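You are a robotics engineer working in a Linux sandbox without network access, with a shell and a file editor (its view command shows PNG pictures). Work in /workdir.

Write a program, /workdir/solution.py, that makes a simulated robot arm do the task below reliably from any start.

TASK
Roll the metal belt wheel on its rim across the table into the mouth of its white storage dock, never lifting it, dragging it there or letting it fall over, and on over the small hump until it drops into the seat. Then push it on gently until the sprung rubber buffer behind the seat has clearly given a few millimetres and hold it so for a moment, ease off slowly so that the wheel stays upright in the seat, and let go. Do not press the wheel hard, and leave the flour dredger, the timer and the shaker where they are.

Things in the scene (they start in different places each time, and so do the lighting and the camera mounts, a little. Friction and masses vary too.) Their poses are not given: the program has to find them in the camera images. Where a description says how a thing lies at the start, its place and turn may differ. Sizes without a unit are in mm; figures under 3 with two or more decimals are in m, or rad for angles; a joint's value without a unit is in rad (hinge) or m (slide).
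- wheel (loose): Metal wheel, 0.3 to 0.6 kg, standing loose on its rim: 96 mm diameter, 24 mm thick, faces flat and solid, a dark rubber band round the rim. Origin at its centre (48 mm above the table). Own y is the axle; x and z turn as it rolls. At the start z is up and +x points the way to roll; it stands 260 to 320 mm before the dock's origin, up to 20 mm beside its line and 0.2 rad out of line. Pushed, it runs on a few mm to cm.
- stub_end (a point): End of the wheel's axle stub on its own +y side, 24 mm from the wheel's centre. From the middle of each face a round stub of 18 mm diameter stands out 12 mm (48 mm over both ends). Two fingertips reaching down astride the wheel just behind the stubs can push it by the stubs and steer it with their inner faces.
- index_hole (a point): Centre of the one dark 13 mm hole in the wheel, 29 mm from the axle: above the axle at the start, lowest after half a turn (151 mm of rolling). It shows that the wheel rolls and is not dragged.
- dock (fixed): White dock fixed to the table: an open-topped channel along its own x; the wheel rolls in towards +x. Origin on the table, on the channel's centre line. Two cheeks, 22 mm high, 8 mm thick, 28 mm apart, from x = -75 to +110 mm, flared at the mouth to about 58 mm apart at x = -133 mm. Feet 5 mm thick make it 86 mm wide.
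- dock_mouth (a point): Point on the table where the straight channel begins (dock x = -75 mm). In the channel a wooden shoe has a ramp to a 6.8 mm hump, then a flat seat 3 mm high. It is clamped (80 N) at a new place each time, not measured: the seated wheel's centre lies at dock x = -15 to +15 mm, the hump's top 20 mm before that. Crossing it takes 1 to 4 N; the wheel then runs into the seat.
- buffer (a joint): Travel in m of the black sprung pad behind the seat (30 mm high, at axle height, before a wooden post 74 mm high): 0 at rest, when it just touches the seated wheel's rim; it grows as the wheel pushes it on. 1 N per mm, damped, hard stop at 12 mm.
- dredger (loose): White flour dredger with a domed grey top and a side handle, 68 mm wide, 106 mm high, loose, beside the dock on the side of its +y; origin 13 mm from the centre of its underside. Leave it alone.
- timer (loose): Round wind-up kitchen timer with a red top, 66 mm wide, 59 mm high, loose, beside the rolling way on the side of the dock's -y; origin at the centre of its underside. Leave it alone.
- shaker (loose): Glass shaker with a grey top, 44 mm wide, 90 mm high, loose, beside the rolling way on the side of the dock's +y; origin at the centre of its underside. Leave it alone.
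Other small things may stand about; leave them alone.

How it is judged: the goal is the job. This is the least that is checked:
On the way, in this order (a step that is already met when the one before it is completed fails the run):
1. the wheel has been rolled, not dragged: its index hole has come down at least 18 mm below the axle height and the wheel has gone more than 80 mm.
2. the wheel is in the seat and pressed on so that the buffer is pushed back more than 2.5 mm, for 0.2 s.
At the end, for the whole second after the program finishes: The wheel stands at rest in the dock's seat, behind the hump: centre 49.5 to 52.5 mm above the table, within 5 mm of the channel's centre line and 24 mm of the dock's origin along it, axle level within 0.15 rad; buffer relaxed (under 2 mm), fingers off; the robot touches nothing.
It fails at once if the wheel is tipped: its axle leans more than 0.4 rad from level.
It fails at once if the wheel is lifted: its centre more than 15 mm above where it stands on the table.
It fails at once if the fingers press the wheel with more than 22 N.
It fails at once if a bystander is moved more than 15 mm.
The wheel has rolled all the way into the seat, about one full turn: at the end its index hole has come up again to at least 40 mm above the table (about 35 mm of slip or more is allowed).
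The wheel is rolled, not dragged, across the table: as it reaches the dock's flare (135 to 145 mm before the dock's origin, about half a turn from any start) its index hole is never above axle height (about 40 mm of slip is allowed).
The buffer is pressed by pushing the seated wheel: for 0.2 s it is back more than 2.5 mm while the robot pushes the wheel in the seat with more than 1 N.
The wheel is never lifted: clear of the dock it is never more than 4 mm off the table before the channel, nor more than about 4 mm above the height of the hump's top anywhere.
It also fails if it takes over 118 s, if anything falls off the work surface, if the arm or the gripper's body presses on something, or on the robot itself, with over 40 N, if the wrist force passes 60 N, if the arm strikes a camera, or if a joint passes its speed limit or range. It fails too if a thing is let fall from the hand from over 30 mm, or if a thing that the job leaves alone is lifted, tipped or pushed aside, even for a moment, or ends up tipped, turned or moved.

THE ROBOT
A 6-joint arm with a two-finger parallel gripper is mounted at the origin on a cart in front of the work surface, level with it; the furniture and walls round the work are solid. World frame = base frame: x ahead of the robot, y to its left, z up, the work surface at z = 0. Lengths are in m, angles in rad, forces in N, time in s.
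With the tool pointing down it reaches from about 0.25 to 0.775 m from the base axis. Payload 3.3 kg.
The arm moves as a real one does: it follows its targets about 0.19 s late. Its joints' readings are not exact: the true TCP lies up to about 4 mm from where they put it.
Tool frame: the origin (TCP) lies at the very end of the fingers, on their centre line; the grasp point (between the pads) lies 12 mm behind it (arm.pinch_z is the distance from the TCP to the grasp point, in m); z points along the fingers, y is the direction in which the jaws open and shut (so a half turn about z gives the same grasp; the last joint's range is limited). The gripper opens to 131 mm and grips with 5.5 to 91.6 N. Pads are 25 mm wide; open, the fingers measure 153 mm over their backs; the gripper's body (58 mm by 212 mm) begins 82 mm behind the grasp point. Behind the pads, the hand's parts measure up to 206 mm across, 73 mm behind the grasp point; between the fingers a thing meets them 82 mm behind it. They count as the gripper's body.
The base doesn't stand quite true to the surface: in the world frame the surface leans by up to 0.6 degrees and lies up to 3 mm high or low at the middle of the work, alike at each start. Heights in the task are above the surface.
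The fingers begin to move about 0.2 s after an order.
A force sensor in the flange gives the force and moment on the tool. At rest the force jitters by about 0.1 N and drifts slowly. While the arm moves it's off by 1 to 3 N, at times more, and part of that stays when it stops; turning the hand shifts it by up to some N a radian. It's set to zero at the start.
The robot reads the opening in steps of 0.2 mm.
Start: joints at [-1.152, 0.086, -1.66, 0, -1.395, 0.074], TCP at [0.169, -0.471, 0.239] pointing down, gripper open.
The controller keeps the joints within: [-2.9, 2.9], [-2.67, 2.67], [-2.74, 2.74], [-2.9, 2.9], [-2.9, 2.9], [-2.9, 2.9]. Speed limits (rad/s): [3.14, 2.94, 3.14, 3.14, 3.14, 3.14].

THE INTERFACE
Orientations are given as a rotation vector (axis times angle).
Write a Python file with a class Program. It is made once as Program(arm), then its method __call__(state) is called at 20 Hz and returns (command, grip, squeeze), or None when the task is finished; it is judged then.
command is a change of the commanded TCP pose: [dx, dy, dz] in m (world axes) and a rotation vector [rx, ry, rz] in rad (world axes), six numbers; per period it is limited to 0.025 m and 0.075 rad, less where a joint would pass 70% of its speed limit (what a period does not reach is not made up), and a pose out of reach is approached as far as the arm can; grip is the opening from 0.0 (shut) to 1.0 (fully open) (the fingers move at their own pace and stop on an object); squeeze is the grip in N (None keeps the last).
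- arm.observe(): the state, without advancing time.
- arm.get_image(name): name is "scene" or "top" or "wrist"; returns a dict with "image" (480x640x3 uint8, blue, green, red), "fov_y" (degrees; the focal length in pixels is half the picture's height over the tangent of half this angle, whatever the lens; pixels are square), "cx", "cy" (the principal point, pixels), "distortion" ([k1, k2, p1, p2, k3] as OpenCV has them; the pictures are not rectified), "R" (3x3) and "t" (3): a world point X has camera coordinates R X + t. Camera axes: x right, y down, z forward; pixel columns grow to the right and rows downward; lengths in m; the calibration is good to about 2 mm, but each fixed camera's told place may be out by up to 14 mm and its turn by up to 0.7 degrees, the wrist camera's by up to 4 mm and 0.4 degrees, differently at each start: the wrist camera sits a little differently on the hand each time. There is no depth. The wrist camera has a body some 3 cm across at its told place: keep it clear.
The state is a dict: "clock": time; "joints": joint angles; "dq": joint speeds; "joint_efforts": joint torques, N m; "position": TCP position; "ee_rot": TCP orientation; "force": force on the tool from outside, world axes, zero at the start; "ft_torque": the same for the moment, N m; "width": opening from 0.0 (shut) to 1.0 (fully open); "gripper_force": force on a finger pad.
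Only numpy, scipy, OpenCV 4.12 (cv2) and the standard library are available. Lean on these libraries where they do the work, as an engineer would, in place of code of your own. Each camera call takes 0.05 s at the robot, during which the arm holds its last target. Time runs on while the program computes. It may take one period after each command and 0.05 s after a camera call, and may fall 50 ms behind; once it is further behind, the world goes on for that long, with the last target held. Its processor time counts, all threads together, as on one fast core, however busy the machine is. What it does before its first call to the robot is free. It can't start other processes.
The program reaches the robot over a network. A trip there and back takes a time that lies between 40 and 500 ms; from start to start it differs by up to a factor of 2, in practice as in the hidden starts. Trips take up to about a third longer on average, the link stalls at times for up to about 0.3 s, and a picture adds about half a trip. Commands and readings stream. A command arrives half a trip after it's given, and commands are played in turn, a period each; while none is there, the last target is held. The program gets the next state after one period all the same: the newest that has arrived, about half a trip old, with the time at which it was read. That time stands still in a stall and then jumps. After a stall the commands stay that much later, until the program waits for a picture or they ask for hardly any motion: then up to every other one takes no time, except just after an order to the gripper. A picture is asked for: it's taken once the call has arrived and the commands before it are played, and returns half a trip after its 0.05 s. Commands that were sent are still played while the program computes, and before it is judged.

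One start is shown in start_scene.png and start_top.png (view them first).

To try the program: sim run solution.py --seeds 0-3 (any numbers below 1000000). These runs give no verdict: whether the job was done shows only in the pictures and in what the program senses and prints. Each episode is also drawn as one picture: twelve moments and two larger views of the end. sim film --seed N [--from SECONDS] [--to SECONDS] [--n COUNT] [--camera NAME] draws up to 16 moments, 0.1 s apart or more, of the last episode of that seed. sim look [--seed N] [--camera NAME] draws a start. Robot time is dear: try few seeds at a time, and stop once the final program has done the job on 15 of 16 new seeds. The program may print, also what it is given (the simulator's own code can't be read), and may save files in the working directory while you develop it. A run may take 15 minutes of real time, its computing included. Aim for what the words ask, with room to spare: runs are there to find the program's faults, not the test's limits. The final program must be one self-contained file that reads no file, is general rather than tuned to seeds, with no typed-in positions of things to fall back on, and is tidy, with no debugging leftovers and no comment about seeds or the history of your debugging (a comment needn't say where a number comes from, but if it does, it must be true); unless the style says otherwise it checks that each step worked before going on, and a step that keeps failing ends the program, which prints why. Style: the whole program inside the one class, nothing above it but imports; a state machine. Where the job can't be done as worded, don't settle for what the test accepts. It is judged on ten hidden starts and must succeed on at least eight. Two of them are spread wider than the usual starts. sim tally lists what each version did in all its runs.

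View /workdir/start_scene.png

View /workdir/start_top.png

```bash
cd /workdir; ls -la; sim --help; nproc; python3 -V
```

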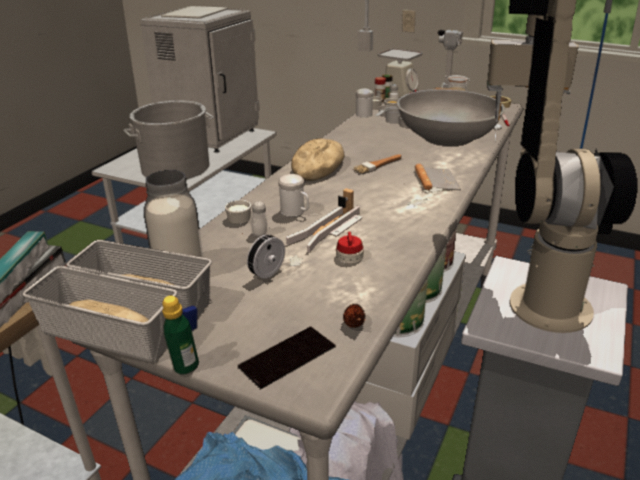

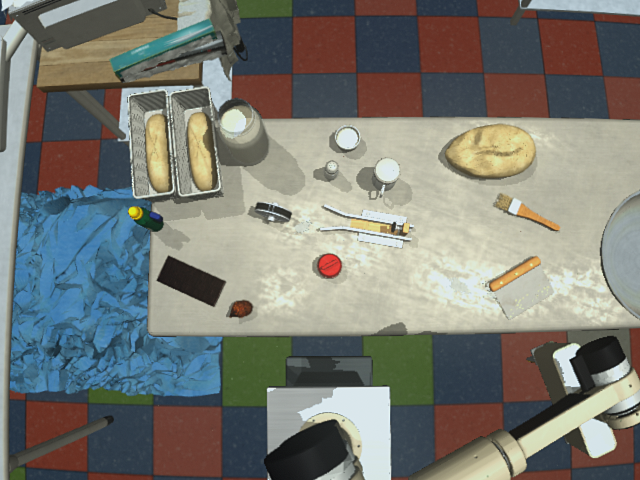

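```text
total 884
drwxr-xr-x  3 agent agent   4096 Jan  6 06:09 .
drwxr-xr-x 23 root  root    4096 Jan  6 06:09 ..
drwxr-xr-x  2 agent agent   4096 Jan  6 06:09 pics
-rw-r--r--  1 agent agent 449166 Jan  1  1970 start_scene.png
-rw-r--r--  1 agent agent 439695 Jan  1  1970 start_top.png
usage: sim [-h] {run,look,film,tally} ...

positional arguments:
  {run,look,film,tally}

options:
  -h, --help            show this help message and exit
4
Python 3.13.15
```

```bash
cd /workdir; for c in run look film tally; do sim $c --help; done; ls pics; python3 -c "import cv2,scipy,numpy;print(cv2.__version__,scipy.__version__,numpy.__version__)"; python3 -c "import matplotlib"
```

```text
usage: sim run [-h] [--seeds SEEDS] [--film] program

positional arguments:
  program

options:
  -h, --help     show this help message and exit
  --seeds SEEDS
  --film
usage: sim look [-h] [--seed SEED] [--camera CAMERA]

options:
  -h, --help       show this help message and exit
  --seed SEED
  --camera CAMERA
usage: sim film [-h] [--seed SEED] [--from START] [--to STOP] [--n N]
                [--camera CAMERA]

options:
  -h, --help       show this help message and exit
  --seed SEED
  --from START
  --to STOP
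  --n N
  --camera CAMERA
usage: sim tally [-h] [program]

positional arguments:
  program

options:
  -h, --help  show this help message and exit
4.12.0 1.16.1 2.3.5
Traceback (most recent call last):
  File "<string>", line 1, in <module>
    import matplotlib
ModuleNotFoundError: No module named 'matplotlib'
```

```bash
cd /workdir; for s in 1 2 3 4 5 6 7 8; do sim look --seed $s --camera top; done; sim look --seed 1 --camera wrist; sim look --seed 1 --camera scene; ls pics
```

```text
picture: /workdir/pics/look_1.png
picture: /workdir/pics/look_2.png
picture: /workdir/pics/look_3.png
picture: /workdir/pics/look_4.png
picture: /workdir/pics/look_5.png
picture: /workdir/pics/look_6.png
picture: /workdir/pics/look_7.png
picture: /workdir/pics/look_8.png
picture: /workdir/pics/look_9.png
picture: /workdir/pics/look_10.png
look_1.png
look_10.png
look_2.png
look_3.png
look_4.png
look_5.png
look_6.png
look_7.png
look_8.png
look_9.png
```

```bash
cd /workdir; python3 -c "
import cv2,numpy as np
ims=[cv2.imread(f'pics/look_{i}.png') for i in range(1,9)]
print(ims[0].shape)
c=[cv2.resize(i[100:340,170:490],None,fx=2,fy=2,interpolation=cv2.INTER_CUBIC) for i in ims]
cv2.imwrite('m.png',np.vstack([np.hstack(c[0:2]),np.hstack(c[2:4]),np.hstack(c[4:6]),np.hstack(c[6:8])]))
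"
```

View /workdir/m.png

View /workdir/pics/look_9.png

```text
(480, 640, 3)
```

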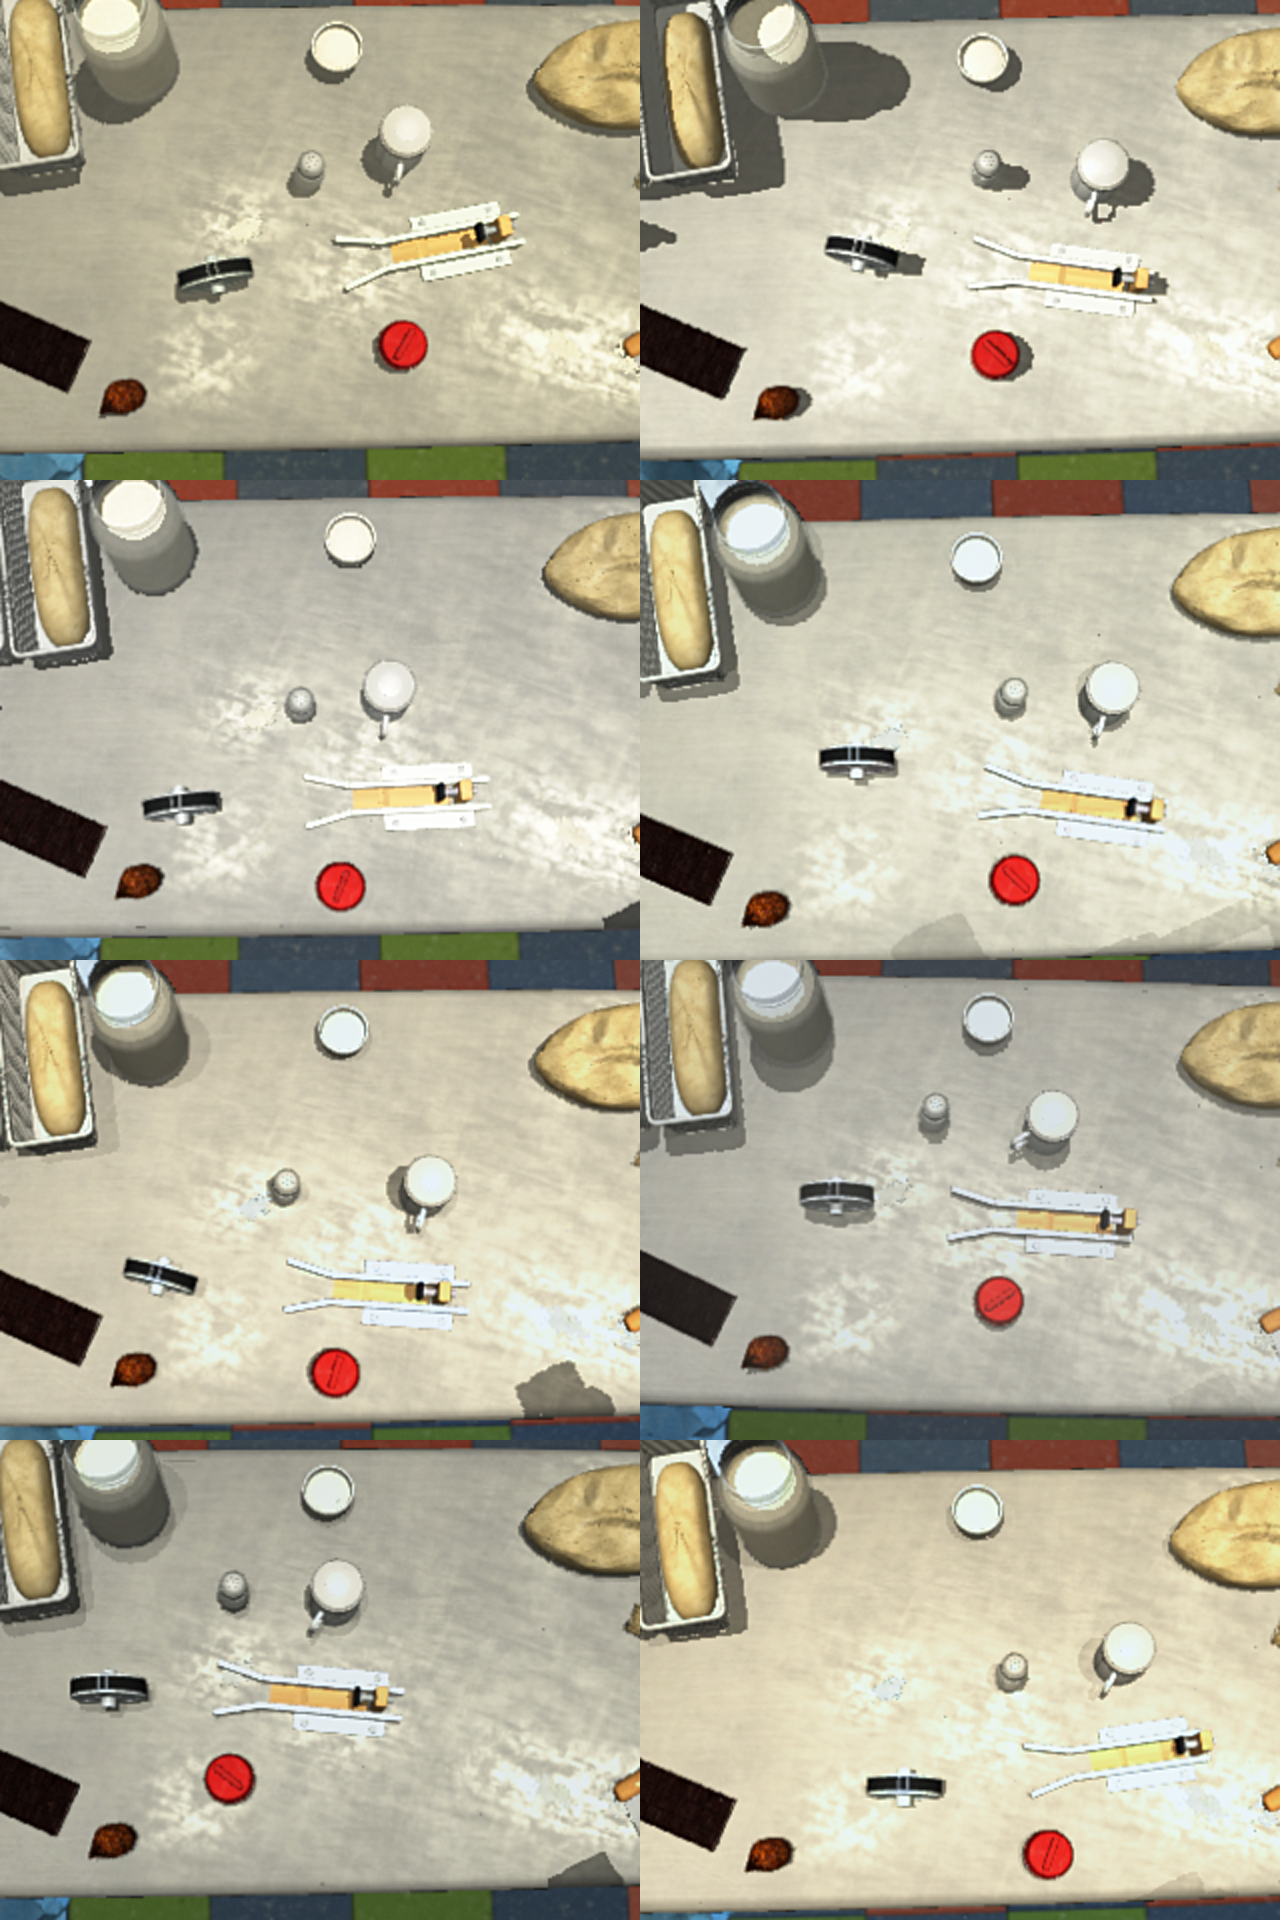

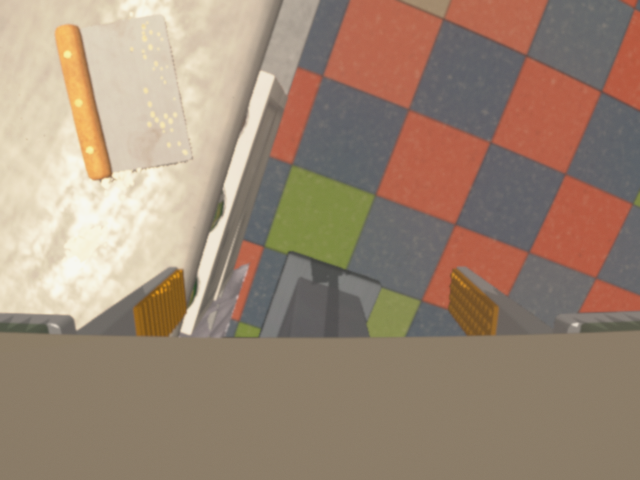

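```bash
cd /workdir; mkdir -p dat; cat > probe0.py <<'E'
import numpy as np, cv2, pickle, time
from scipy.spatial.transform import Rotation as Rot
class Program:
    def __init__(s, arm):
        s.arm=arm; s.n=0
        print([a for a in dir(arm) if not a.startswith('_')], arm.pinch_z)
    def __call__(s, st):
        np.set_printoptions(precision=4,suppress=True)
        print(st)
        Rt=Rot.from_rotvec(st['ee_rot']).as_matrix(); print(Rt)
        d={}
        for n in ('top','scene','wrist'):
            c=s.arm.get_image(n); d[n]=c
            print(n,{k:v for k,v in c.items() if k!='image'})
            R=np.array(c['R']); C=-R.T@np.array(c['t']); print('C',C, s.arm.observe()['clock'])
        print('cam in tool',Rt.T@(C-st['position']), '\n',Rt.T@R.T)
        pickle.dump(d,open('dat/p0.pkl','wb'))
        return None
E
sim run probe0.py --seeds 1
```

```text
seed 1: ran (2.81 s)
  peaks (forces smoothed over 0.04 s; joint_speed as a share of its limit): {'wrist_N': 0.02, 'joint_speed': 0.0}
  printed:
    ['PlanningError', 'get_image', 'observe', 'pinch_z'] 0.0115
    {'clock': 0.0, 'joints': array([-1.152 ,  0.0865, -1.6608,  0.0001, -1.3952,  0.074 ]), 'dq': array([-0.0001,  0.0001, -0.0009, -0.0001,  0.0011,  0.0004]), 'joint_efforts': array([ -0.0771, -28.7709,  23.0316,  -1.0119,   0.019 ,   0.0312]), 'position': array([ 0.1689, -0.4703,  0.2381]), 'ee_rot': array([-2.5691,  1.8071,  0.0011]), 'force': array([0., 0., 0.]), 'ft_torque': array([0.0113, 0.0075, 0.0043]), 'gripper_force': 0.0, 'width': 0.9998856533008081}
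    [[ 0.338  -0.9412 -0.0003]
     [-0.9412 -0.338   0.0009]
     [-0.0009 -0.     -1.    ]]
    top {'fov_y': 49.08947968029263, 'cx': 321.7484651770933, 'cy': 236.32270648839685, 'distortion': array([-0.132,  0.   ,  0.   ,  0.   ,  0.   ]), 'R': array([[-0.0189, -0.9998,  0.0013],
           [-0.9904,  0.0185, -0.1372],
           [ 0.1372, -0.0039, -0.9905]]), 't': array([0.0161, 0.4958, 1.3057])}
    C [0.3123 0.012  1.3614] 0.325
    scene {'fov_y': 44.12803345343544, 'cx': 323.314871543869, 'cy': 228.7777443700944, 'distortion': array([-0.0926,  0.    ,  0.    ,  0.    ,  0.    ]), 'R': array([[-0.8962, -0.4435, -0.0124],
           [-0.2031,  0.4349, -0.8773],
           [ 0.3945, -0.7837, -0.4799]]), 't': array([0.4982, 0.1526, 1.1801])}
    C [0.012  1.0794 0.7063] 0.85
    wrist {'fov_y': 62.93920419972404, 'cx': 320.9440301855331, 'cy': 236.424511219196, 'distortion': array([-0.0831,  0.    ,  0.    ,  0.    ,  0.    ]), 'R': array([[-0.9411, -0.3381, -0.0008],
           [-0.3294,  0.9163,  0.2279],
           [-0.0763,  0.2147, -0.9737]]), 't': array([-0.0009,  0.4581,  0.5391])}
    C [ 0.1912 -0.5358  0.4205] 1.3333
    cam in tool [ 0.069   0.0012 -0.1825] 
     [[ 0.0001 -0.9739 -0.227 ]
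     [ 1.      0.0003 -0.0007]
     [ 0.0008 -0.227   0.9739]]
1 run
```

```bash
cd /workdir; cat > u.py <<'E'
import numpy as np, cv2, pickle
def K(c):
    f=240/np.tan(np.radians(c['fov_y'])/2); return np.array([[f,0,c['cx']],[0,f,c['cy']],[0,0,1]])
def proj(c,P):
    return cv2.projectPoints(np.asarray(P,float).reshape(-1,3),cv2.Rodrigues(c['R'])[0],c['t'],K(c),c['distortion'])[0].reshape(-1,2)
def back(c,uv,z):
    n=cv2.undistortPoints(np.asarray(uv,float).reshape(-1,1,2),K(c),c['distortion']).reshape(-1,2)
    d=np.c_[n,np.ones(len(n))]@c['R']; C=-c['R'].T@c['t']
    return C+d*((z-C[2])/d[:,2])[:,None]
E
python3 -c "
from u import *
d=pickle.load(open('dat/p0.pkl','rb'));c=d['top']
f=lambda x,y,z:print(back(c,[170+x/2,100+y/2],z).round(3))
f(214,270,.09);f(392,253,.005);f(505,228,.074);f(340,240,.022);f(346,288,.022);f(130,70,0);f(405,130,.1);f(311,163,.09)
cv2.imwrite('m.png',cv2.resize(d['scene']['image'][140:340,120:420],None,fx=4,fy=4,interpolation=cv2.INTER_CUBIC))
"
```

View /workdir/m.png

```text
[[0.494 0.116 0.09 ]]
[[ 0.524 -0.11   0.005]]
[[ 0.542 -0.246  0.074]]
[[ 0.539 -0.041  0.022]]
[[ 0.477 -0.047  0.022]]
[[0.782 0.236 0.   ]]
[[ 0.663 -0.122  0.1  ]]
[[ 0.625 -0.005  0.09 ]]
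```

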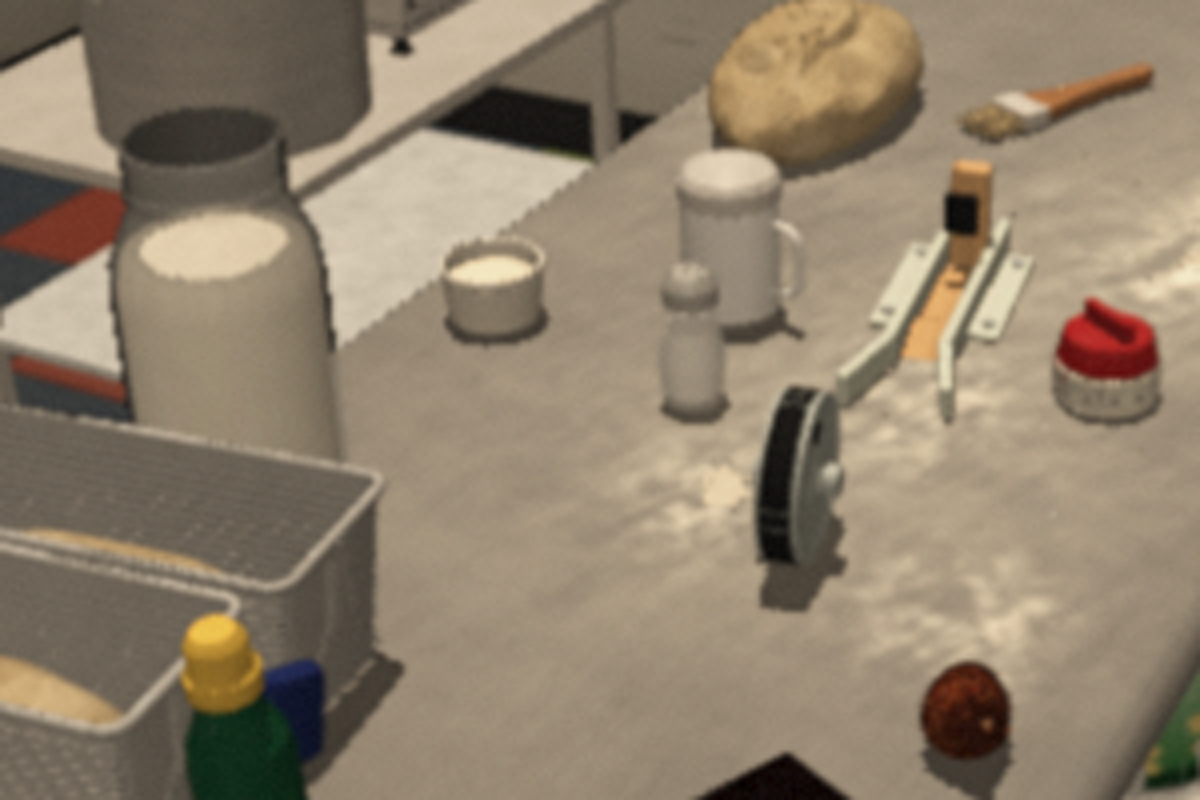

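```bash
cd /workdir; cat > probe1.py <<'E'
import numpy as np, cv2, pickle, time
from scipy.spatial.transform import Rotation as Rot
class Program:
    def __init__(s, arm):
        s.arm=arm; s.g=s.run(); s.grip=1.0; s.log=[]; s.tr=[]
    def __call__(s, st):
        s.st=st; s.tr.append(np.r_[st['clock'],st['position'],st['force'],st['width']])
        return next(s.g,None)
    def move(s,p,yaw,v=0.25):
        R1=Rot.from_euler('z',yaw)*Rot.from_euler('x',np.pi)
        dp=np.array(p)-s.p; dr=(R1*s.R.inv()).as_rotvec()
        n=int(max(np.linalg.norm(dp)/v,np.linalg.norm(dr)/0.6,0.3)*20*1.5)
        u=(1-np.cos(np.linspace(0,np.pi,n+1)))/2
        for d in np.diff(u): yield np.r_[dp*d,dr*d],s.grip,None
        s.p=np.array(p); s.R=R1
        for i in range(12): yield np.zeros(6),s.grip,None
    def snap(s,names=('wrist',)):
        for n in names:
            c=s.arm.get_image(n); st=s.arm.observe(); c['st']=st; c['name']=n; s.log.append(c)
            print(n,round(st['clock'],2),(st['position']-s.p).round(4),st['force'].round(2),round(st['width']*131,2))
    def run(s):
        s.p=s.st['position'].copy(); s.R=Rot.from_rotvec(s.st['ee_rot'])
        yaw=-np.pi/2+0.15
        s.grip=28/131
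        yield from s.move([0.4,-0.25,0.25],yaw)
        yield from s.move([0.52,-0.07,0.2],yaw); s.snap()
        yield from s.move([0.52,-0.07,0.12],yaw); s.snap()
        yield from s.move([0.51,0.0,0.12],yaw); s.snap()
        yield from s.move([0.51,0.0,0.16],yaw)
        yield from s.move([0.49,0.14,0.2],yaw); s.snap()
        yield from s.move([0.49,0.14,0.125],yaw); s.snap()
        yield from s.move([0.483,0.19,0.125],yaw); s.snap(('wrist','scene','top'))
        s.grip=0.5
        yield from s.move([0.483,0.19,0.125],yaw); s.snap()
        s.grip=0.0
        yield from s.move([0.483,0.19,0.125],yaw)
        yield from s.move([0.483,0.19,0.125],yaw); s.snap()
        pickle.dump((s.log,np.array(s.tr)),open('dat/p1.pkl','wb'))
E
sim run probe1.py --seeds 1; python3 -c "
from u import *
L,tr=pickle.load(open('dat/p1.pkl','rb'))
im=[c['image'] for c in L]
cv2.imwrite('m.png',np.vstack([np.hstack(im[i:i+2]) for i in (0,2,4)]))
cv2.imwrite('m2.png',np.vstack([np.hstack(im[i:i+2]) for i in (6,8)]))
"
```

View /workdir/m.png

View /workdir/m2.png

```text
seed 1: ran (20.52 s)
  peaks (forces smoothed over 0.04 s; joint_speed as a share of its limit): {'wrist_N': 1.87, 'joint_speed': 0.23}
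  printed:
    wrist 4.73 [-0.     -0.0004  0.0005] [-1.44 -0.41 -0.41] 28.08
    wrist 6.29 [ 0.0002 -0.0003  0.0006] [-1.55  0.21  0.1 ] 28.08
    wrist 7.89 [ 0.0001 -0.0004  0.0004] [-0.58 -0.63  0.29] 28.08
    wrist 10.83 [ 0.0002 -0.0005  0.0014] [-0.06 -0.3   0.13] 28.08
    wrist 12.38 [ 0.0002 -0.0002  0.0008] [-0.71 -0.84  0.28] 28.08
    wrist 13.95 [ 0.0001 -0.0002  0.0005] [-0.31 -0.04 -0.2 ] 28.08
    scene 14.41 [-0.     -0.0001  0.0003] [-0.36  0.12 -0.15] 28.08
    top 14.83 [-0.0001 -0.0001  0.0003] [-0.28  0.09 -0.03] 28.08
    wrist 16.48 [-0.0001 -0.0001  0.0002] [-0.44  0.   -0.05] 65.58
    wrist 19.09 [-0.0001 -0.0001  0.0002] [-0.49 -0.08 -0.  ] 0.37
seed 1 drawn, picture: /workdir/pics/film_2_1.png
1 run
```

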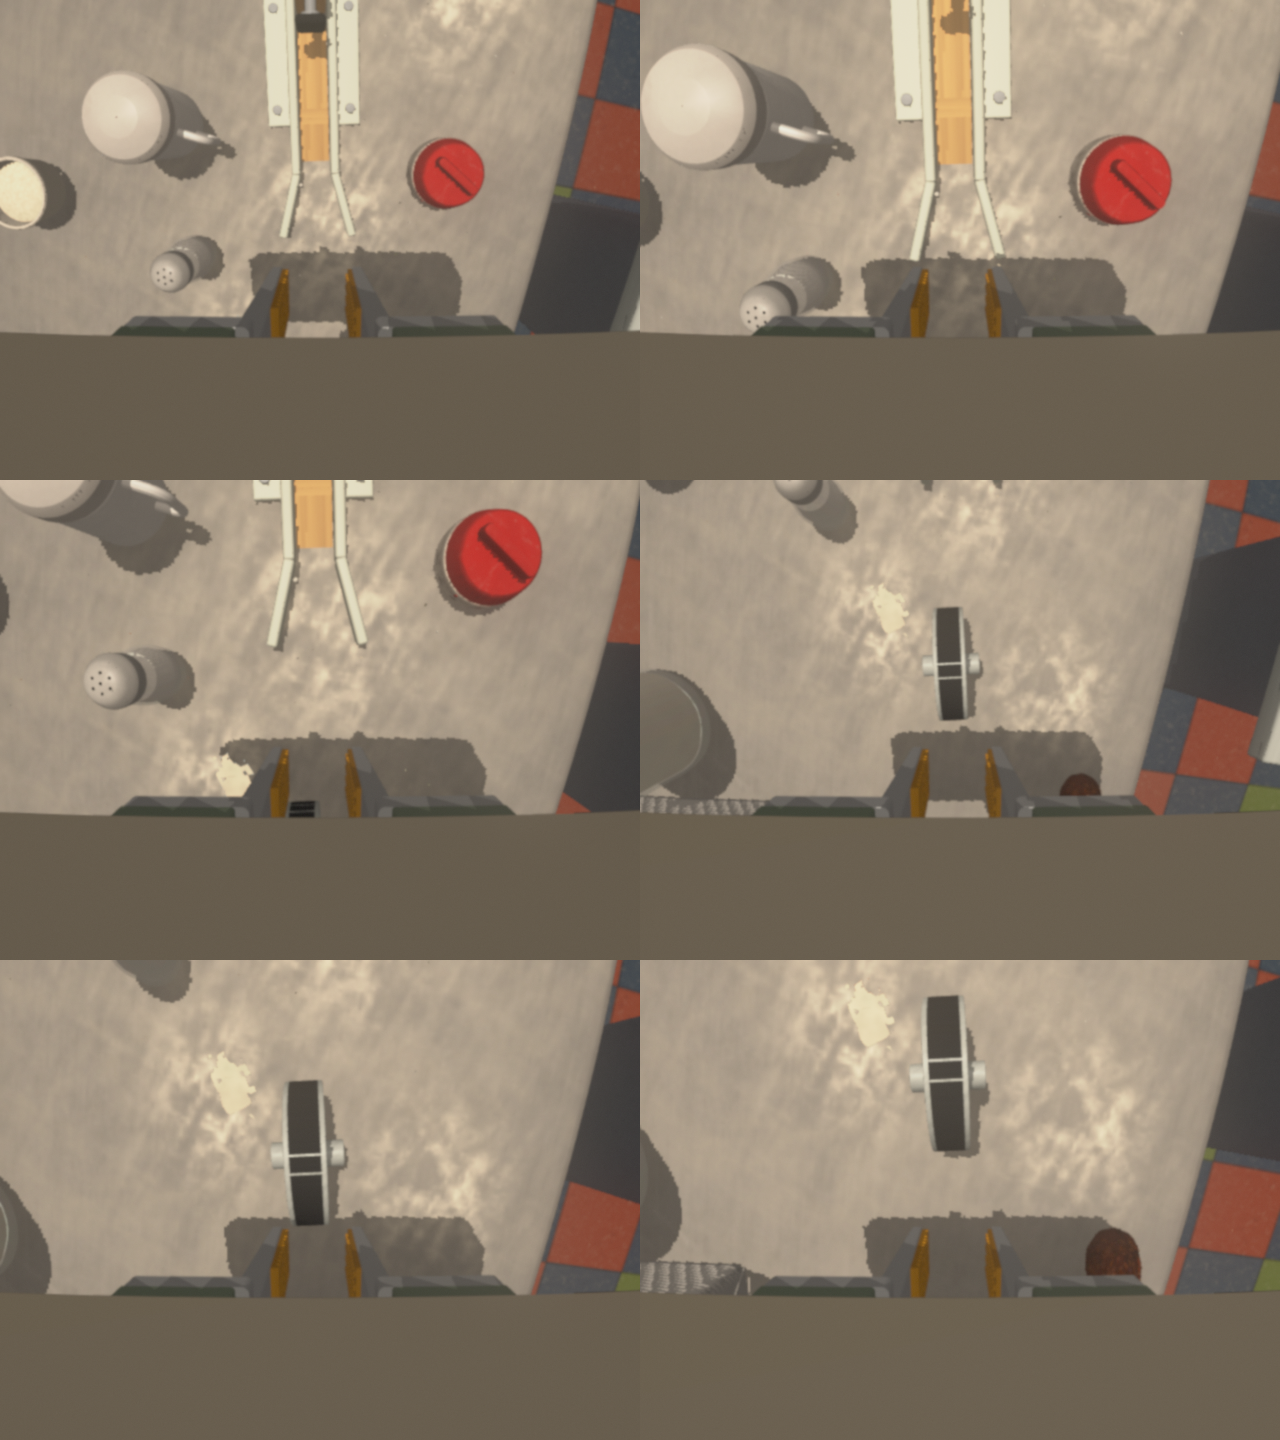

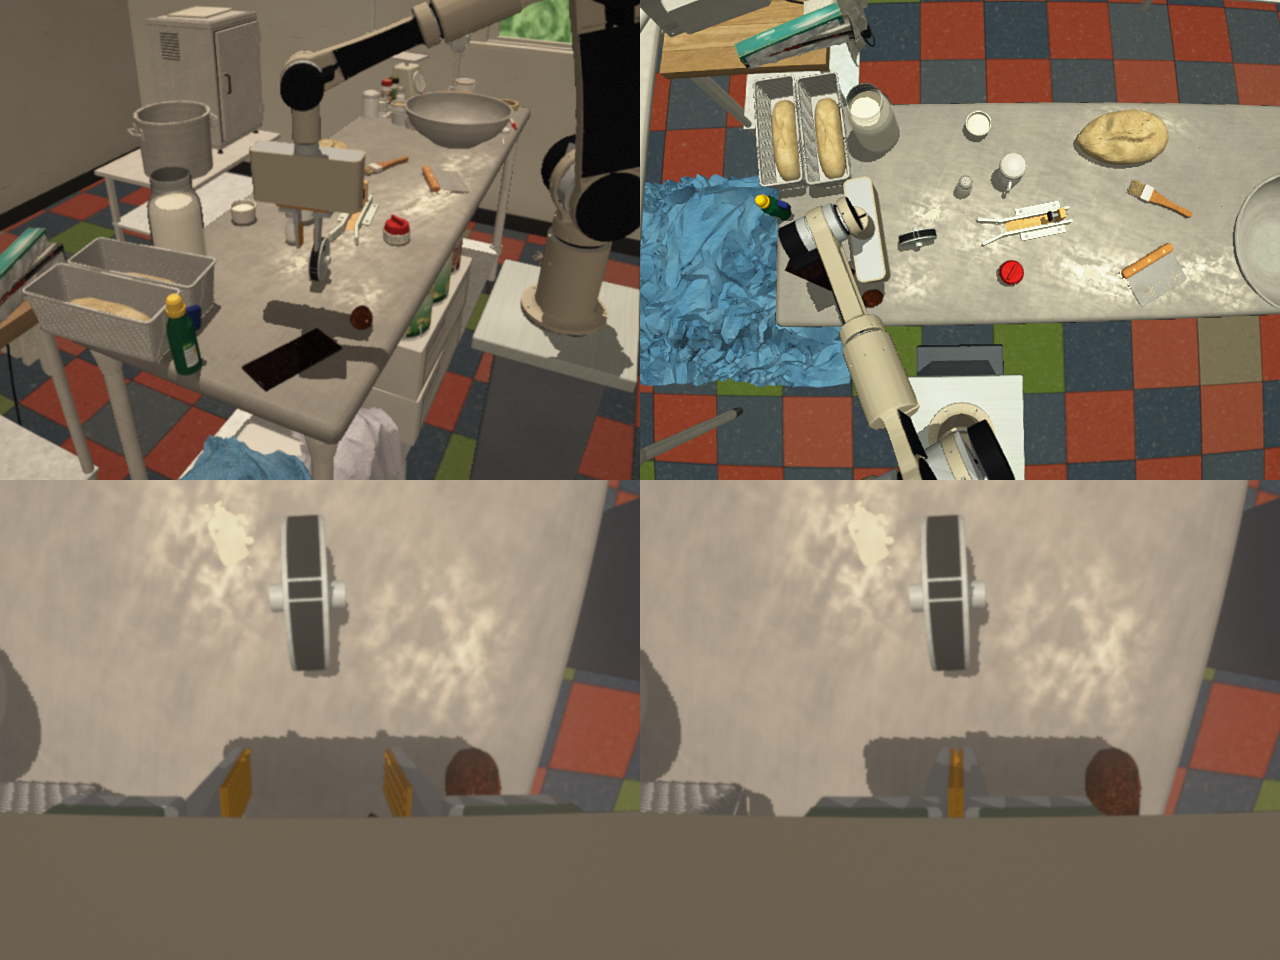

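```bash
cd /workdir; python3 -c "
from u import *
from scipy.spatial.transform import Rotation as Rot
L,tr=pickle.load(open('dat/p1.pkl','rb'))
def z(c,x0,y0,w,h,s,pts=None):
    im=cv2.resize(c['image'][y0:y0+h,x0:x0+w],None,fx=s,fy=s,interpolation=cv2.INTER_CUBIC)
    if pts is not None:
        for p in proj(c,pts): cv2.circle(im,(int((p[0]-x0+.5)*s),int((p[1]-y0+.5)*s)),2,(0,255,0),-1)
    return im
def fp(c):
    st=c['st'];R=Rot.from_rotvec(st['ee_rot']).as_matrix();w=st['width']*.131/2
    return np.array([[x,y,zz] for x in(-.0125,.0125) for y in(-w,w) for zz in (0,-.01,-.02,-.03)])@R.T+st['position']
a=[z(L[i],240,250,160,100,5,fp(L[i])) for i in (5,9)]
b=[z(L[5],220,20,160,180,5),z(L[1],230,0,160,180,5)]
cv2.imwrite('m.png',np.vstack([np.hstack(a),np.hstack(b)]))
"
```

View /workdir/m.png

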